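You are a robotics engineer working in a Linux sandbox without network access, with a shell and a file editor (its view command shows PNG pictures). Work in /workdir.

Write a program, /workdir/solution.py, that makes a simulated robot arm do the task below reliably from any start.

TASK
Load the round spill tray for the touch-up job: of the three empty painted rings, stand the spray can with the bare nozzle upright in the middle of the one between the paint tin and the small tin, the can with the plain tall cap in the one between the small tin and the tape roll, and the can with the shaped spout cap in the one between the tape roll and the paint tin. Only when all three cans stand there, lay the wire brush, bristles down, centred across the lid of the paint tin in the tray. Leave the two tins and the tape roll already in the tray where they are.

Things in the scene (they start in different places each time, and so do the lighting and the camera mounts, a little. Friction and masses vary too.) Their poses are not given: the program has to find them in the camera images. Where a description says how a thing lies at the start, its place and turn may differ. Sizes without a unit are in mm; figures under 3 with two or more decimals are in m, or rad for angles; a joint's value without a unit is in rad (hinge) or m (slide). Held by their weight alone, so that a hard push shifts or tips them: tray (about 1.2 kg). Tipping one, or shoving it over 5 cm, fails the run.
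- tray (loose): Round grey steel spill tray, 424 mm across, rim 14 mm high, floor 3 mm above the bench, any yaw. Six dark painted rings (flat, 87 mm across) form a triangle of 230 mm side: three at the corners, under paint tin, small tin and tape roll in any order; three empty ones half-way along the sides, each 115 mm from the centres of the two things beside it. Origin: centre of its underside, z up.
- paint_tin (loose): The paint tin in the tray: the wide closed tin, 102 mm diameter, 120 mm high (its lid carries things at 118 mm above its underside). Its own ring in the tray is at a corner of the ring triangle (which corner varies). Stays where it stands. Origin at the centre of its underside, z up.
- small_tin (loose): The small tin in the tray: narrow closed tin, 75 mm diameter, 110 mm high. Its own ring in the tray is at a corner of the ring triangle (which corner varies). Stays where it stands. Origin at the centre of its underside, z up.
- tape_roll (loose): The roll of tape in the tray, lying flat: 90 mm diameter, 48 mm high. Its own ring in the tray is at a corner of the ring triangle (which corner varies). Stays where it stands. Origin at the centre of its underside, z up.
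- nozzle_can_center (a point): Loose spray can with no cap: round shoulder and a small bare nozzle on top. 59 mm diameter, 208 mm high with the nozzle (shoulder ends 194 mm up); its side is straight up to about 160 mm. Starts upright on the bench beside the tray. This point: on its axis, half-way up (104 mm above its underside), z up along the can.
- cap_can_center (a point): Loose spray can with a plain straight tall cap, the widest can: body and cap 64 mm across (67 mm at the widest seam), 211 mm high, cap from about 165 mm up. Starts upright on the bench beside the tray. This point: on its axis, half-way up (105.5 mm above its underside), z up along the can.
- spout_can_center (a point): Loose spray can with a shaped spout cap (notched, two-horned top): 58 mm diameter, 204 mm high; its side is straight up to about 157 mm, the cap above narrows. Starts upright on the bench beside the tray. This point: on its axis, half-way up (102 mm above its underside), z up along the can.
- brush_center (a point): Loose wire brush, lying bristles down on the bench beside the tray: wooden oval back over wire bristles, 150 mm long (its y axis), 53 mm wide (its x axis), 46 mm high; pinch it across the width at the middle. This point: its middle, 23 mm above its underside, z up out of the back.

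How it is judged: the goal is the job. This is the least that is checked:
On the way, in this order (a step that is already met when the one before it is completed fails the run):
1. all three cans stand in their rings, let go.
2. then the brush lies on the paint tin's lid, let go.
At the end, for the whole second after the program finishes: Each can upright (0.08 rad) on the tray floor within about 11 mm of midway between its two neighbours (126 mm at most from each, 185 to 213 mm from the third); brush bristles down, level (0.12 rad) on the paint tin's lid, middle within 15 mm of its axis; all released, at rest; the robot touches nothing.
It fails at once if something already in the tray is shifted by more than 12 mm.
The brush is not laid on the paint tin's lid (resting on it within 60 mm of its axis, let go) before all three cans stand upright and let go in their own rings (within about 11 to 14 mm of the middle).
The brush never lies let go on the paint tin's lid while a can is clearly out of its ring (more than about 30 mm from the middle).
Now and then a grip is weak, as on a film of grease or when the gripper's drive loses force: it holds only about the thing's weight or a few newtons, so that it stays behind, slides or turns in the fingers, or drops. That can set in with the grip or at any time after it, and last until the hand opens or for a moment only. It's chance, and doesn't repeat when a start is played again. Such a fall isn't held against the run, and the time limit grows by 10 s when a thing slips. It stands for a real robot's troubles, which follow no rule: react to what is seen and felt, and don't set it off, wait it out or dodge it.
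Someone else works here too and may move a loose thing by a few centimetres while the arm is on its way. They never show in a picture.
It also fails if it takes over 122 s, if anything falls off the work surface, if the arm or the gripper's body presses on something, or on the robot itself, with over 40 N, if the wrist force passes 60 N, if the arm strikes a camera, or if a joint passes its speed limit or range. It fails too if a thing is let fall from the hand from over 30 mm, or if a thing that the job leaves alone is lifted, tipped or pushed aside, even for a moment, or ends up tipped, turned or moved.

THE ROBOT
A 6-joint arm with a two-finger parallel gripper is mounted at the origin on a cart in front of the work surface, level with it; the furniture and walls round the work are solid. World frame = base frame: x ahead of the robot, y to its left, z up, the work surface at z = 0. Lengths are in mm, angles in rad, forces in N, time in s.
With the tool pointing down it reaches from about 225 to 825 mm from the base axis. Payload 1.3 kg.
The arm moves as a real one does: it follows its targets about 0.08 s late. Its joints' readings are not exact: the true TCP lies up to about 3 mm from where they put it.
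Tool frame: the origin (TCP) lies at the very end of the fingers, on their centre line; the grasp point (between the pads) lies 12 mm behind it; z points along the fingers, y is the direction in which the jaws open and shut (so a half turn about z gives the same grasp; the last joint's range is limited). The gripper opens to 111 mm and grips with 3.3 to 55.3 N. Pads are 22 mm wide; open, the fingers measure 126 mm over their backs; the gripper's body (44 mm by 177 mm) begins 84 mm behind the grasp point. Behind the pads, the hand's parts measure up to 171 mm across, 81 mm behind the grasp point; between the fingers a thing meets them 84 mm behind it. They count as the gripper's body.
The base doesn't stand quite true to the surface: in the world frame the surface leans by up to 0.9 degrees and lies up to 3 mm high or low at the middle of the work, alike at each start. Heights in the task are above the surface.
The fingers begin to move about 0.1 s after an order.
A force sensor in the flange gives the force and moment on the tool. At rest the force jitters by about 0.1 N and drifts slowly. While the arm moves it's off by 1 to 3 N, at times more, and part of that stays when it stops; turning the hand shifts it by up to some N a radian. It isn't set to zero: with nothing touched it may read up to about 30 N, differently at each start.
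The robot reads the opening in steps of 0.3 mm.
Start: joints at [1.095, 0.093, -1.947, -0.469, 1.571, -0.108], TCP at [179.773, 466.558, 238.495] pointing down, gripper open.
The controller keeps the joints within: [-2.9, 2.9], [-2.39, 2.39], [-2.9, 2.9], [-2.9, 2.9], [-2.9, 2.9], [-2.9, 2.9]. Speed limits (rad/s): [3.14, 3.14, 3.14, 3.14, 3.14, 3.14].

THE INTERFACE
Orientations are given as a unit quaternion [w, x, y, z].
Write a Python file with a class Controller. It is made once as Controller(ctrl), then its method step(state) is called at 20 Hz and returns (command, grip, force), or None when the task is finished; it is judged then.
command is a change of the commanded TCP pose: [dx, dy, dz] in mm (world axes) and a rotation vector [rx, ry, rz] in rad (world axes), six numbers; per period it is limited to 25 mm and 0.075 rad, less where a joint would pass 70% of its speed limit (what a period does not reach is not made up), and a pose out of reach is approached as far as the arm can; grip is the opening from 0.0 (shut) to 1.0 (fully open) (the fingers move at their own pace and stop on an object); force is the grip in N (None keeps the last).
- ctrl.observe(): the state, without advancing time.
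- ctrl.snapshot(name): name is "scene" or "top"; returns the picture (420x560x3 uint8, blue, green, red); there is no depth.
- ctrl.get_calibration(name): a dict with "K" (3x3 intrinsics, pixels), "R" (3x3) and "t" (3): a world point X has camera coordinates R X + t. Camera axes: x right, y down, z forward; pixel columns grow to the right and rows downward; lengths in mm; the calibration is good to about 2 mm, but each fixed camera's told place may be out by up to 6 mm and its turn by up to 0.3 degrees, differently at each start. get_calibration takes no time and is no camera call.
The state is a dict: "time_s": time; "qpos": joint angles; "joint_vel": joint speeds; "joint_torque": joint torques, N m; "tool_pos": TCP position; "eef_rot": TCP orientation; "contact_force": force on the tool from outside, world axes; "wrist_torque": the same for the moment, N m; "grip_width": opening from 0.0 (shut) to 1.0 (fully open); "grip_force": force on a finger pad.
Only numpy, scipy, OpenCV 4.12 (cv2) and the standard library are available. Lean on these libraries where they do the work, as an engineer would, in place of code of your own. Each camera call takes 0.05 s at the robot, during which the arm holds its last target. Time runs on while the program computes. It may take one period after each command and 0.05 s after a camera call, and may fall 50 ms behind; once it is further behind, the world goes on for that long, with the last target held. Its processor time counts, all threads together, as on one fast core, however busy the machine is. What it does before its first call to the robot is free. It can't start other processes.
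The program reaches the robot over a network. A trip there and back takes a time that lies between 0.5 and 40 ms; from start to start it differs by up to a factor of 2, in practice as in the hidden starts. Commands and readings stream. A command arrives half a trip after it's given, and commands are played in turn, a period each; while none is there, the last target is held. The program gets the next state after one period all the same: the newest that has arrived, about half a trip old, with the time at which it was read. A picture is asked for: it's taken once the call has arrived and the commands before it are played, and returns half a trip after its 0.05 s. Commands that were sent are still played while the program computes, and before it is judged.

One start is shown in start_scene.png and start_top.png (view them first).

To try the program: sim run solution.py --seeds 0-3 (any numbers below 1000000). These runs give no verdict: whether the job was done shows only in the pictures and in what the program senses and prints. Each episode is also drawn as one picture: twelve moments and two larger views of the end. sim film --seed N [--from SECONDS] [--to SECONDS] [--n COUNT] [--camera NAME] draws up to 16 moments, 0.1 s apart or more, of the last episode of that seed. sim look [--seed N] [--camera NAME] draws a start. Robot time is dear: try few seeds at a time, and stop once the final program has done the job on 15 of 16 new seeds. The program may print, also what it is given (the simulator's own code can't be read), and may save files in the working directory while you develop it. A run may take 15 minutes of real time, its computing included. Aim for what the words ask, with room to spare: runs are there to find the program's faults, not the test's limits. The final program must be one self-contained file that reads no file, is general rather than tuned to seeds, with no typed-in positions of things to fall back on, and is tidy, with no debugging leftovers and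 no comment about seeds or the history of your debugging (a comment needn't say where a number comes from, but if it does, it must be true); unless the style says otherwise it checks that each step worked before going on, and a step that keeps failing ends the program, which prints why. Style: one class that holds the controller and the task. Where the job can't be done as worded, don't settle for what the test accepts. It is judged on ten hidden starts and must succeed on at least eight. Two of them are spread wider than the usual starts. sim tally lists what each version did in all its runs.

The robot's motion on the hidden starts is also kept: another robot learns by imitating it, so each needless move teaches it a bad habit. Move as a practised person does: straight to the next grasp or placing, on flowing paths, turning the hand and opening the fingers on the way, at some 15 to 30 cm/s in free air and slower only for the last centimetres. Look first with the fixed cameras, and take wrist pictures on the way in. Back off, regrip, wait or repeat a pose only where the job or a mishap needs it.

View /workdir/start_scene.png

View /workdir/start_top.png

```bash
cd /workdir; ls -la; sim --help; sim run --help; sim look --help; sim film --help; nproc; python3 -V
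```

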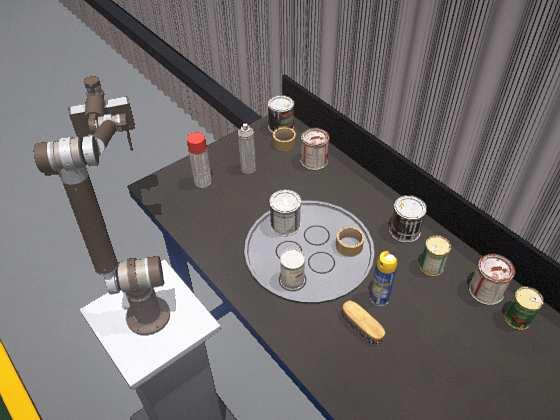

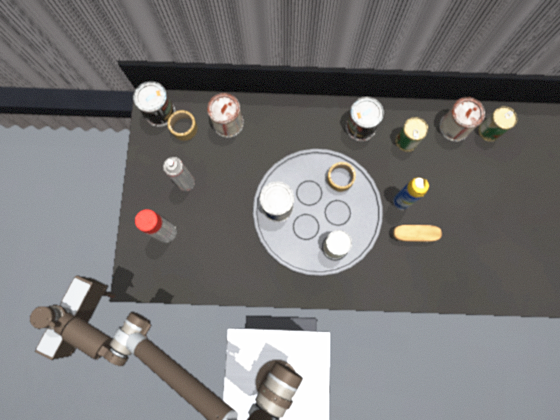

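```text
total 792
drwxr-xr-x  3 agent agent   4096 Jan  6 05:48 .
drwxr-xr-x 23 root  root    4096 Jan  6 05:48 ..
drwxr-xr-x  2 agent agent   4096 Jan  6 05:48 pics
-rw-r--r--  1 agent agent 425265 Jan  1  1970 start_scene.png
-rw-r--r--  1 agent agent 370350 Jan  1  1970 start_top.png
usage: sim [-h] {run,look,film,tally} ...

positional arguments:
  {run,look,film,tally}

options:
  -h, --help            show this help message and exit
usage: sim run [-h] [--seeds SEEDS] [--film] program

positional arguments:
  program

options:
  -h, --help     show this help message and exit
  --seeds SEEDS
  --film
usage: sim look [-h] [--seed SEED] [--camera CAMERA]

options:
  -h, --help       show this help message and exit
  --seed SEED
  --camera CAMERA
usage: sim film [-h] [--seed SEED] [--from START] [--to STOP] [--n N]
                [--camera CAMERA]

options:
  -h, --help       show this help message and exit
  --seed SEED
  --from START
  --to STOP
  --n N
  --camera CAMERA
4
Python 3.13.15
```

```bash
cd /workdir; mkdir -p d; cat > grab.py <<'E'
import numpy as np, cv2, pickle, os, time
class Controller:
    def __init__(s, ctrl):
        s.c=ctrl
        st=ctrl.observe()
        d={'st':st}
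        for n in('scene','top'):
            d[n]=ctrl.snapshot(n); d[n+'_cal']=ctrl.get_calibration(n)
            d[n+'2']=ctrl.snapshot(n)
        print(st); print(d['scene_cal'],d['top_cal']); print([a for a in dir(ctrl) if a[0]!='_'], os.getcwd())
        pickle.dump(d,open('d/g_%d.pkl'%time.time_ns(),'wb'))
    def step(s,st): return None
E
sim run grab.py --seeds 0-1; ls d pics; sim look --seed 2; sim tally
```

```text
seed 0: ran (1.51 s)
  peaks (forces smoothed over 0.04 s; joint_speed as a share of its limit): {'wrist_N': 1.87, 'joint_speed': 0.02}
  printed:
    {'time_s': 0.0, 'qpos': array([ 1.09134536,  0.10394443, -1.95382157, -0.45961993,  1.56514902,
           -0.10760385]), 'joint_vel': array([-1.20478718e-03, -3.99230057e-02,  5.04028285e-02, -6.22288420e-02,
           -3.59153128e-03,  6.86487051e-06]), 'joint_torque': array([ 8.29747773e-02, -1.06048868e+01,  8.05372514e+00, -1.83441067e+00,
            1.18536144e-04,  5.63822258e-03]), 'tool_pos': array([180.76395389, 461.3527184 , 228.48637617]), 'eef_rot': array([ 0.00894676,  0.82552989,  0.56418564, -0.01071989]), 'contact_force': array([ 2.57537188,  4.45283522, -7.42679284]), 'wrist_torque': array([ 0.11466744, -0.14789267, -0.04813176]), 'grip_force': 0.0, 'grip_width': 1.0001079913606912}
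    {'K': array([[552.81411089,   0.        , 281.65577947],
           [  0.        , 552.81411089, 213.32129996],
           [  0.        ,   0.        ,   1.        ]]), 'R': array([[ 0.77723775, -0.62897842, -0.01695948],
           [-0.47245672, -0.56559607, -0.67593323],
           [ 0.4155552 ,  0.53337344, -0.7367677 ]]), 't': array([-390.00117139,  275.8877929 , 1638.93853075])} {'K': array([[427.25300798,   0.        , 287.19522654],
           [  0.        , 427.25300798, 211.89690163],
           [  0.        ,   0.        ,   1.        ]]), 'R': array([[-0.00461799, -0.99998104,  0.00407236],
           [-0.97821696,  0.00367224, -0.20755265],
           [ 0.20753376, -0.00494212, -0.97821537]]), 't': array([   7.79230204,  521.26997801, 1292.75080756])}
    ['MotionError', 'get_calibration', 'observe', 'snapshot'] /workdir
seed 1: ran (1.51 s)
  peaks (forces smoothed over 0.04 s; joint_speed as a share of its limit): {'wrist_N': 1.87, 'joint_speed': 0.02}
  printed:
    {'time_s': 0.0, 'qpos': array([ 1.09134708,  0.10394601, -1.95382397, -0.45962164,  1.5651495 ,
           -0.1075993 ]), 'joint_vel': array([-0.00182886, -0.03948308,  0.05053593, -0.06189081, -0.00185494,
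            0.0007943 ]), 'joint_torque': array([  0.08601667, -10.62328116,   8.06066781,  -1.83232749,
             0.01561936,   0.01309004]), 'tool_pos': array([180.76283312, 461.35263594, 228.48477924]), 'eef_rot': array([ 0.00894712,  0.82553068,  0.56418447, -0.01072098]), 'contact_force': array([ 0.52578407, -4.59939302, -1.92466037]), 'wrist_torque': array([-0.04310885,  0.02168014, -0.05116475]), 'grip_force': 0.0, 'grip_width': 1.0001079913606912}
    {'K': array([[552.81411089,   0.        , 281.65577947],
           [  0.        , 552.81411089, 213.32129996],
           [  0.        ,   0.        ,   1.        ]]), 'R': array([[ 0.78467353, -0.61989574,  0.00408905],
           [-0.45191227, -0.5765278 , -0.68072828],
           [ 0.42433801,  0.53230157, -0.7325246 ]]), 't': array([-409.89762397,  296.84381245, 1619.53170903])} {'K': array([[427.25300798,   0.        , 287.19522654],
           [  0.        , 427.25300798, 211.89690163],
           [  0.        ,   0.        ,   1.        ]]), 'R': array([[-0.01904768, -0.99979853,  0.00633101],
           [-0.98283348,  0.0175615 , -0.18365716],
           [ 0.18350898, -0.00972057, -0.98296997]]), 't': array([  -2.50129852,  488.58941443, 1300.698343  ])}
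    ['MotionError', 'get_calibration', 'observe', 'snapshot'] /workdir
2 run
d:
g_1799214540785822912.pkl
g_1799214540869440338.pkl

pics:
picture: /workdir/pics/look_1.png
version 1, grab.py: 2 runs, on seeds 0-1; peak wrist force 2 N, highest fall 0 mm, largest shift of a thing to be left alone 0 mm
The program as it stands hasn't run.
```

```bash
cd /workdir; rm d/*; sed -i '/print(st)/d' grab.py; sim run grab.py --seeds 0-23 | grep -c ran; ls d | head -30; cat > lib.py <<'E'
import pickle,glob,numpy as np,cv2
D=[pickle.load(open(f,'rb')) for f in sorted(glob.glob('/workdir/d/g_*.pkl'))]
E
python3 -c "
from lib import *
for n in ('top','scene'):
  for k in range(2):
    cv2.imwrite(f'{n}{k}.png',np.vstack([np.hstack([D[k*12+r*3+c][n] for c in range(3)]) for r in range(4)]))
for d in D:
  print([np.round(-d[n]['R'].T@d[n]['t']) for n in('top_cal','scene_cal')], np.std(d['top'].astype(float)-d['top2']))
"
```

View /workdir/top0.png

View /workdir/scene0.png

View /workdir/top1.png

```text
24
g_1799214557268494920.pkl
g_1799214557455988116.pkl
g_1799214561351848438.pkl
g_1799214562781270825.pkl
g_1799214565706404822.pkl
g_1799214566286293817.pkl
g_1799214568513430839.pkl
g_1799214570574294478.pkl
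g_1799214574408257532.pkl
g_1799214576228662978.pkl
g_1799214576973860012.pkl
g_1799214580447091402.pkl
g_1799214581097148051.pkl
g_1799214582967477116.pkl
g_1799214583100222420.pkl
g_1799214589189741231.pkl
g_1799214590044987800.pkl
g_1799214592983610720.pkl
g_1799214594222613499.pkl
g_1799214596901000473.pkl
g_1799214601127355804.pkl
g_1799214601344359891.pkl
g_1799214603476047298.pkl
g_1799214605338775755.pkl
[array([ 241.,    2., 1368.]), array([-231., -945., 1390.])] 3.068226022636692
[array([ 242.,   12., 1373.]), array([-248., -963., 1387.])] 2.959709628544466
[array([ 243.,   -6., 1392.]), array([-243., -952., 1400.])] 2.9067138047234304
[array([ 228.,   -6., 1397.]), array([-252., -964., 1396.])] 3.1195645238561025
[array([ 244.,   -0., 1365.]), array([-236., -941., 1412.])] 3.1550796380619373
[array([ 218.,    0., 1395.]), array([-241., -936., 1389.])] 3.185886173115096
[array([ 226.,  -19., 1396.]), array([-230., -935., 1413.])] 3.0759734225862414
[array([ 243.,   10., 1365.]), array([-262., -957., 1384.])] 3.209158033778984
[array([ 231.,   -4., 1399.]), array([-261., -942., 1386.])] 2.8730986695405214
[array([ 217.,    6., 1387.]), array([-263., -944., 1407.])] 3.142290141837899
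[array([ 216.,   -5., 1392.]), array([-251., -931., 1388.])] 3.159932970104289
[array([ 222.,   -8., 1398.]), array([-231., -948., 1403.])] 3.0874081288443738
[array([ 219.,   -2., 1366.]), array([-260., -940., 1408.])] 3.0346955624013834
[array([ 242.,  -14., 1375.]), array([-243., -945., 1389.])] 2.844458197536476
[array([ 218.,   -4., 1366.]), array([-242., -948., 1386.])] 2.8481871001493264
[array([ 215.,   -5., 1397.]), array([-251., -968., 1405.])] 3.154568358682044
[array([ 239.,    8., 1364.]), array([-240., -957., 1392.])] 2.9190762563926396
[array([ 212.,  -12., 1391.]), array([-241., -951., 1407.])] 2.9356243281697734
[array([ 222.,  -16., 1365.]), array([-266., -950., 1384.])] 2.931322229491294
[array([ 248.,    7., 1392.]), array([-258., -956., 1386.])] 2.797178092768456
[array([ 240.,  -11., 1403.]), array([-251., -952., 1423.])] 2.994028215837372
[array([ 223.,   -9., 1394.]), array([-243., -968., 1404.])] 2.817729106931092
[array([ 244.,   -7., 1402.]), array([-267., -939., 1395.])] 3.0621783654905546
[array([2.250e+02, 1.000e+00, 1.395e+03]), array([-252., -968., 1393.])] 2.9873756460615835
```

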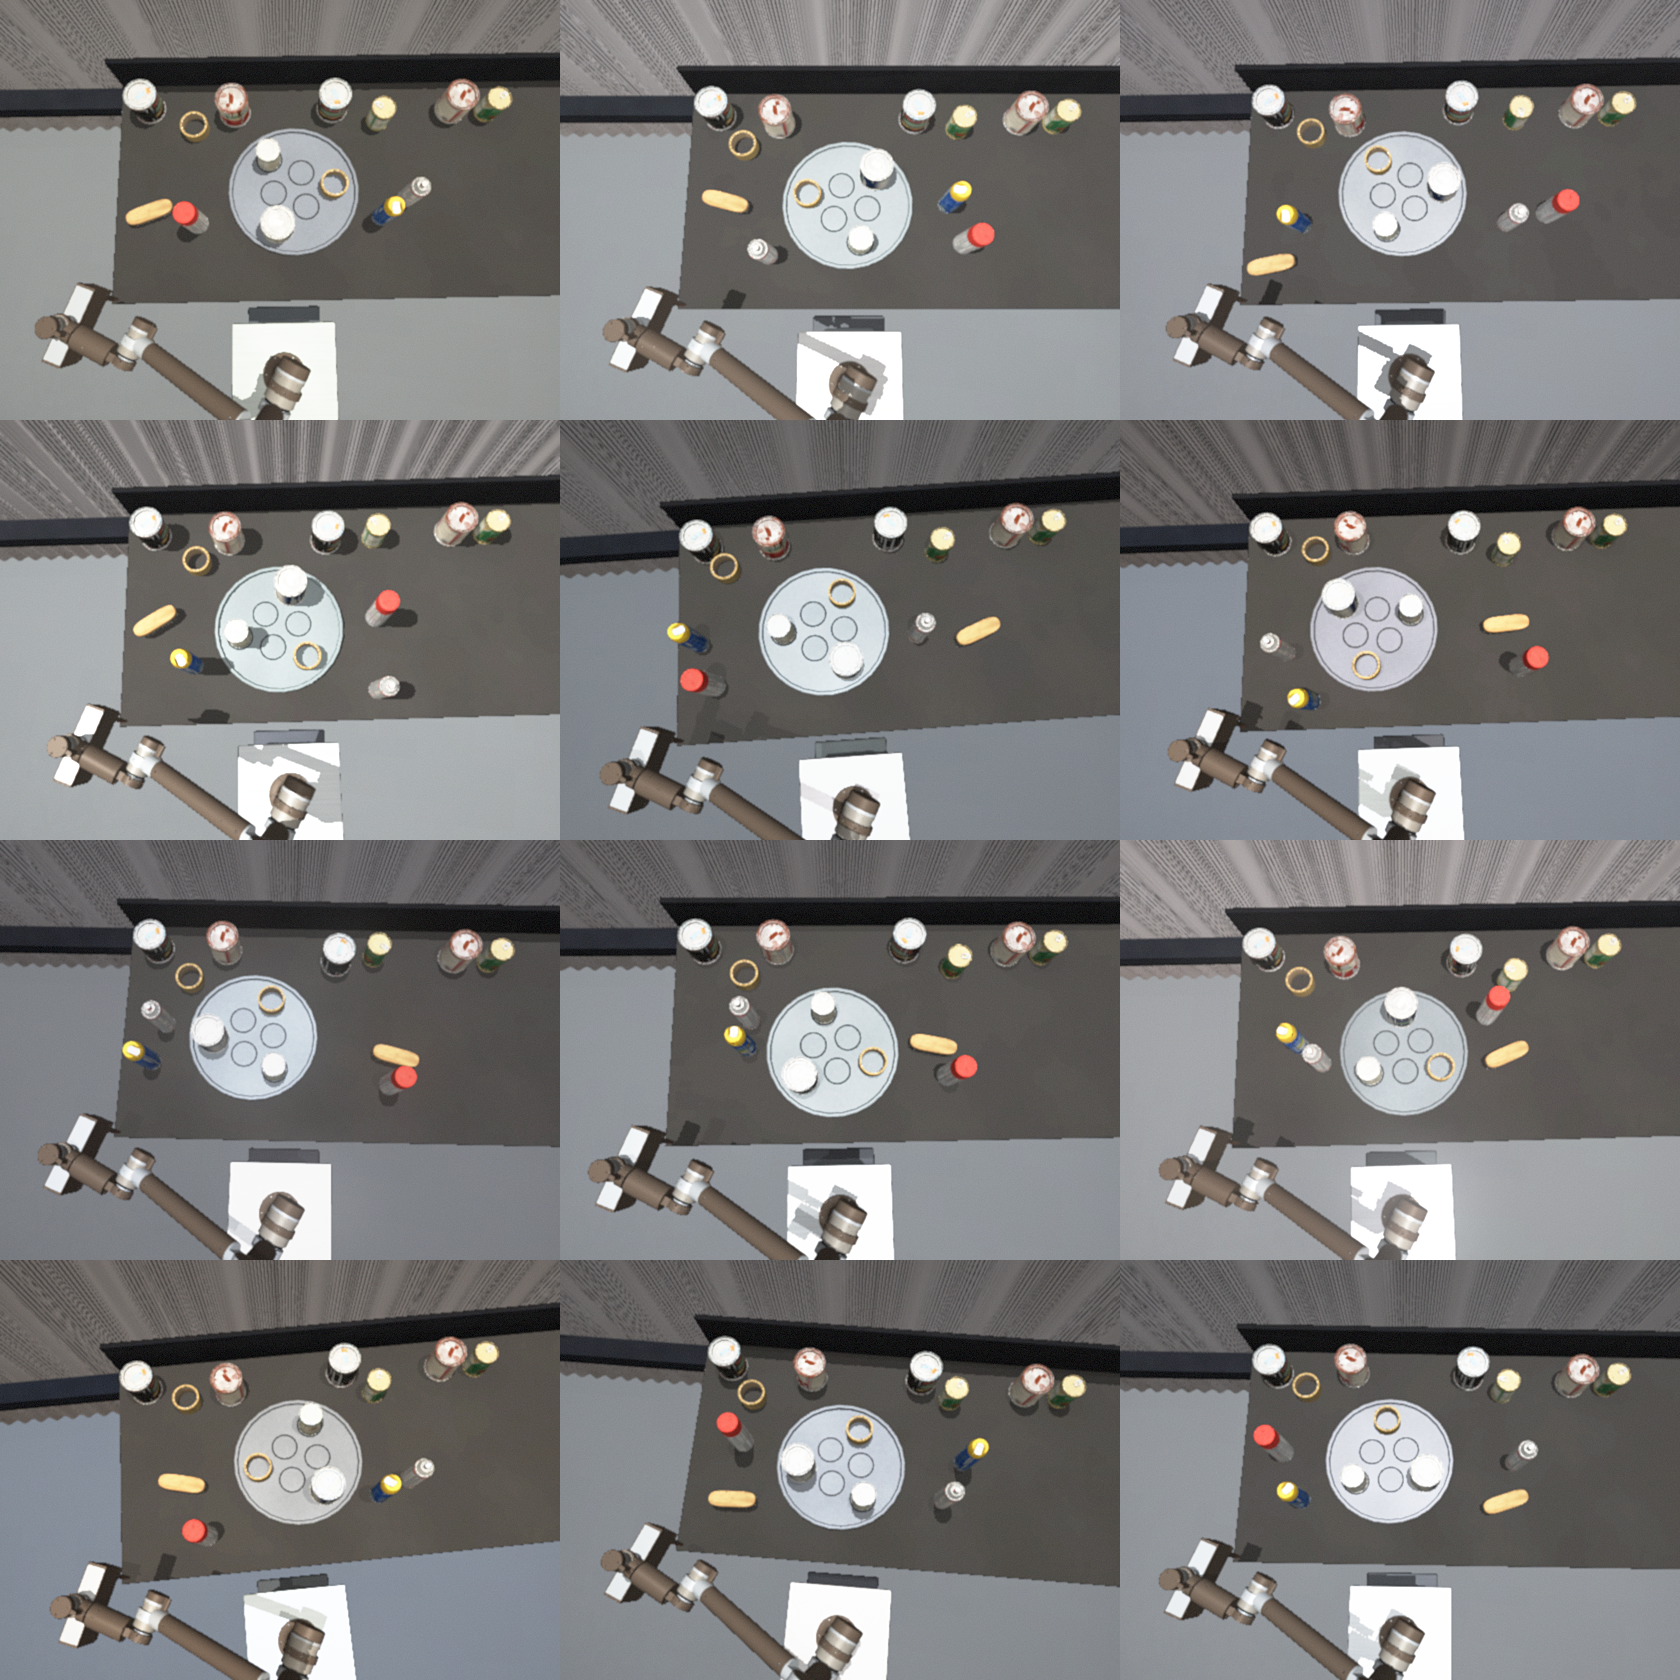

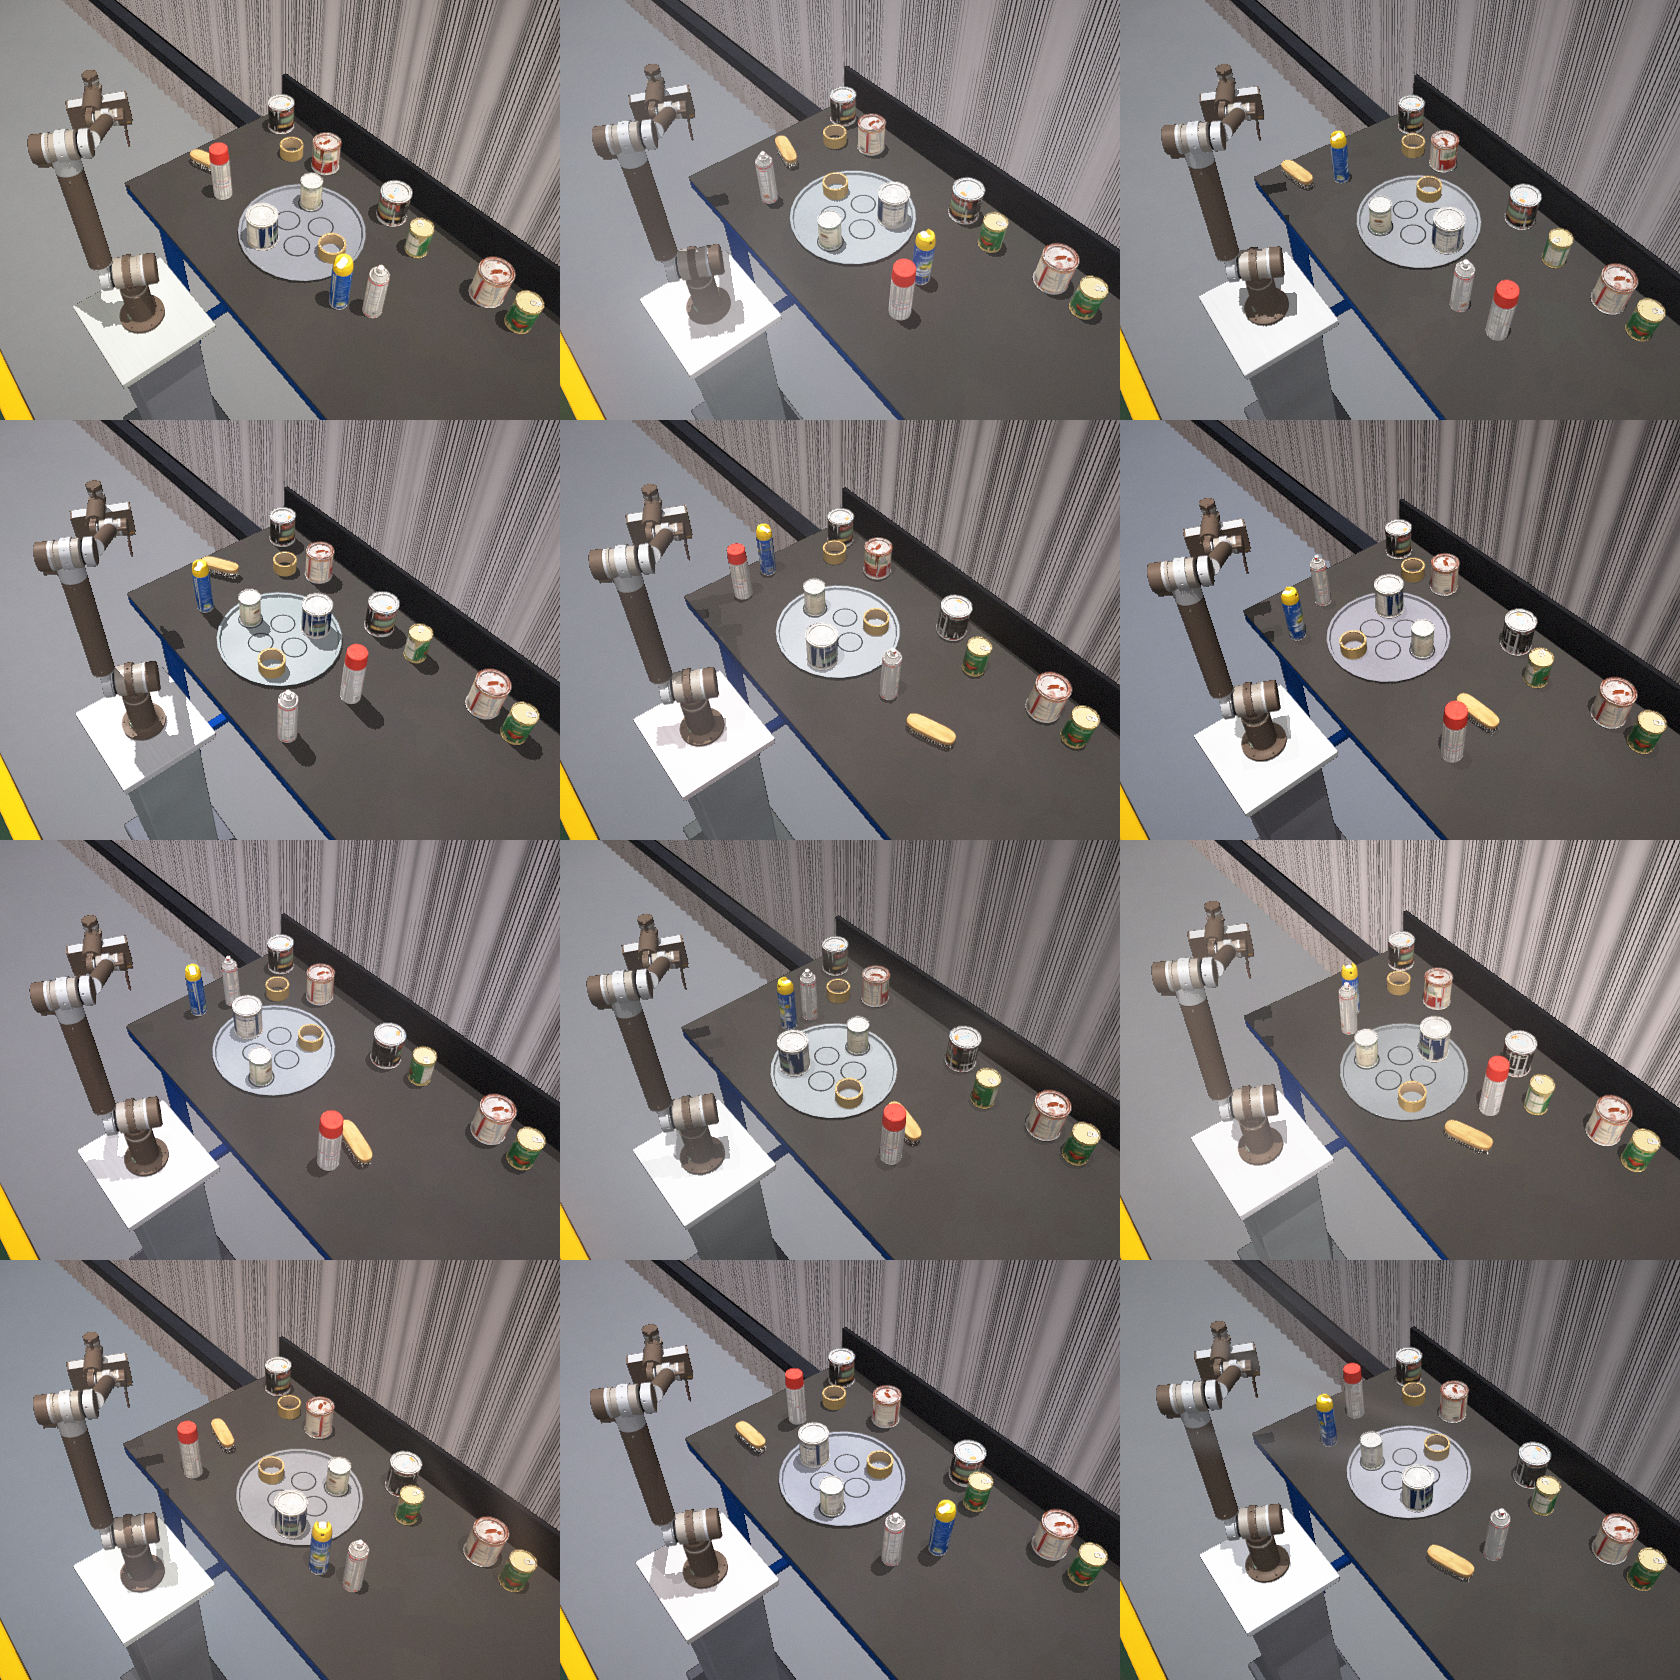

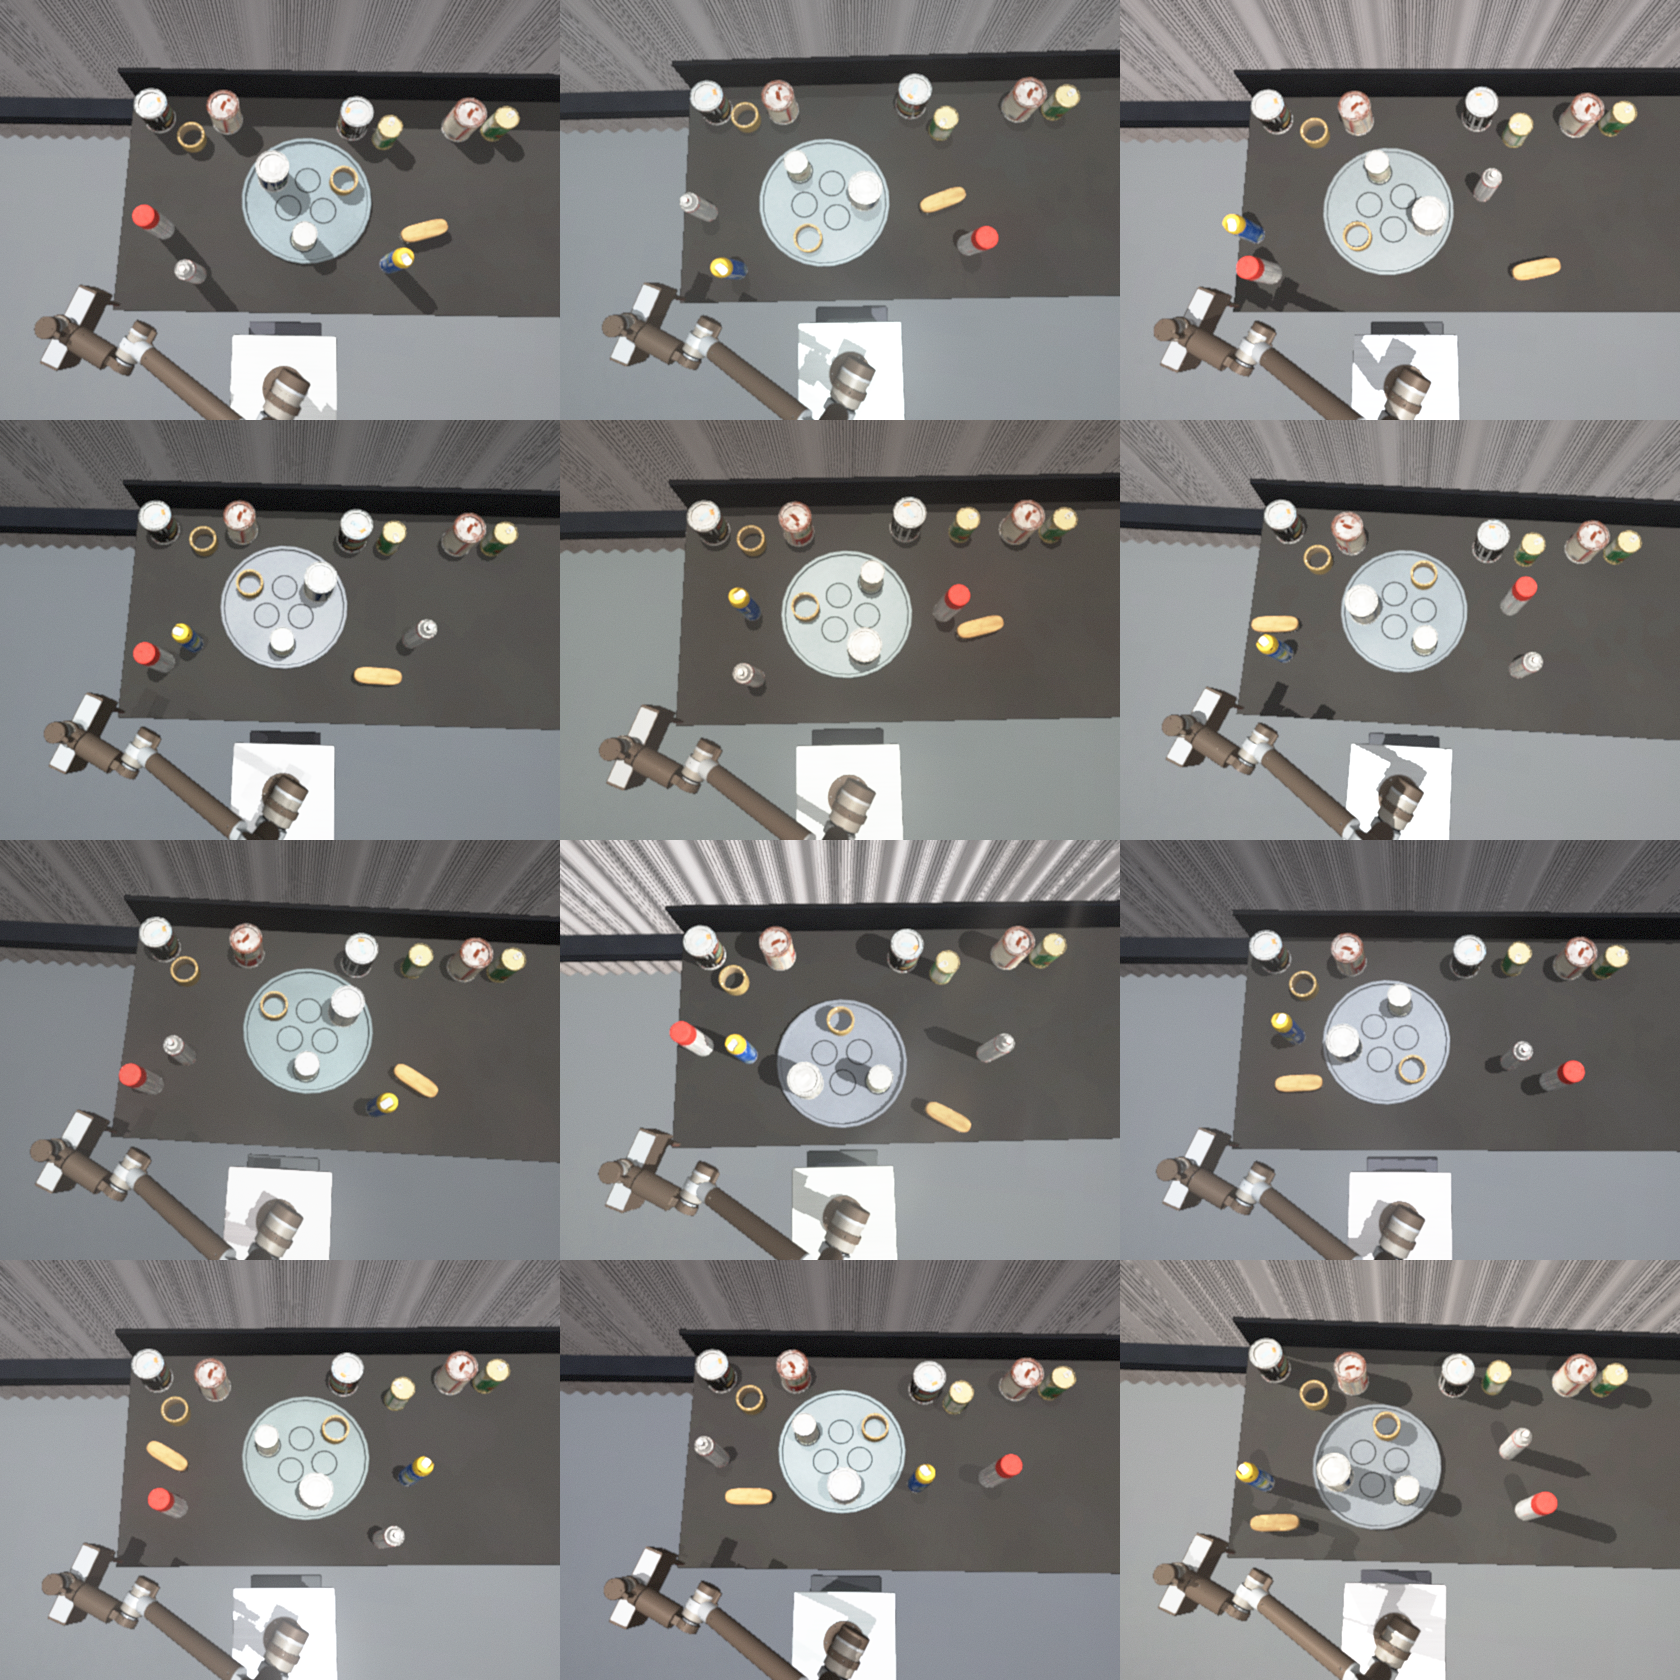

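```bash
cd /workdir; python3 -c "
from lib import *
def z(im,x0,y0,x1,y1,s=4): return cv2.resize(im[y0:y1,x0:x1],None,fx=s,fy=s,interpolation=cv2.INTER_CUBIC)
cv2.imwrite('z1.png',np.vstack([z(D[0]['top'],100,110,480,280),z(D[23]['top'],100,120,480,290)]))
cv2.imwrite('z2.png',np.vstack([z(D[0]['scene'],20,60,420,330)]))
"
```

View /workdir/z1.png

View /workdir/z2.png

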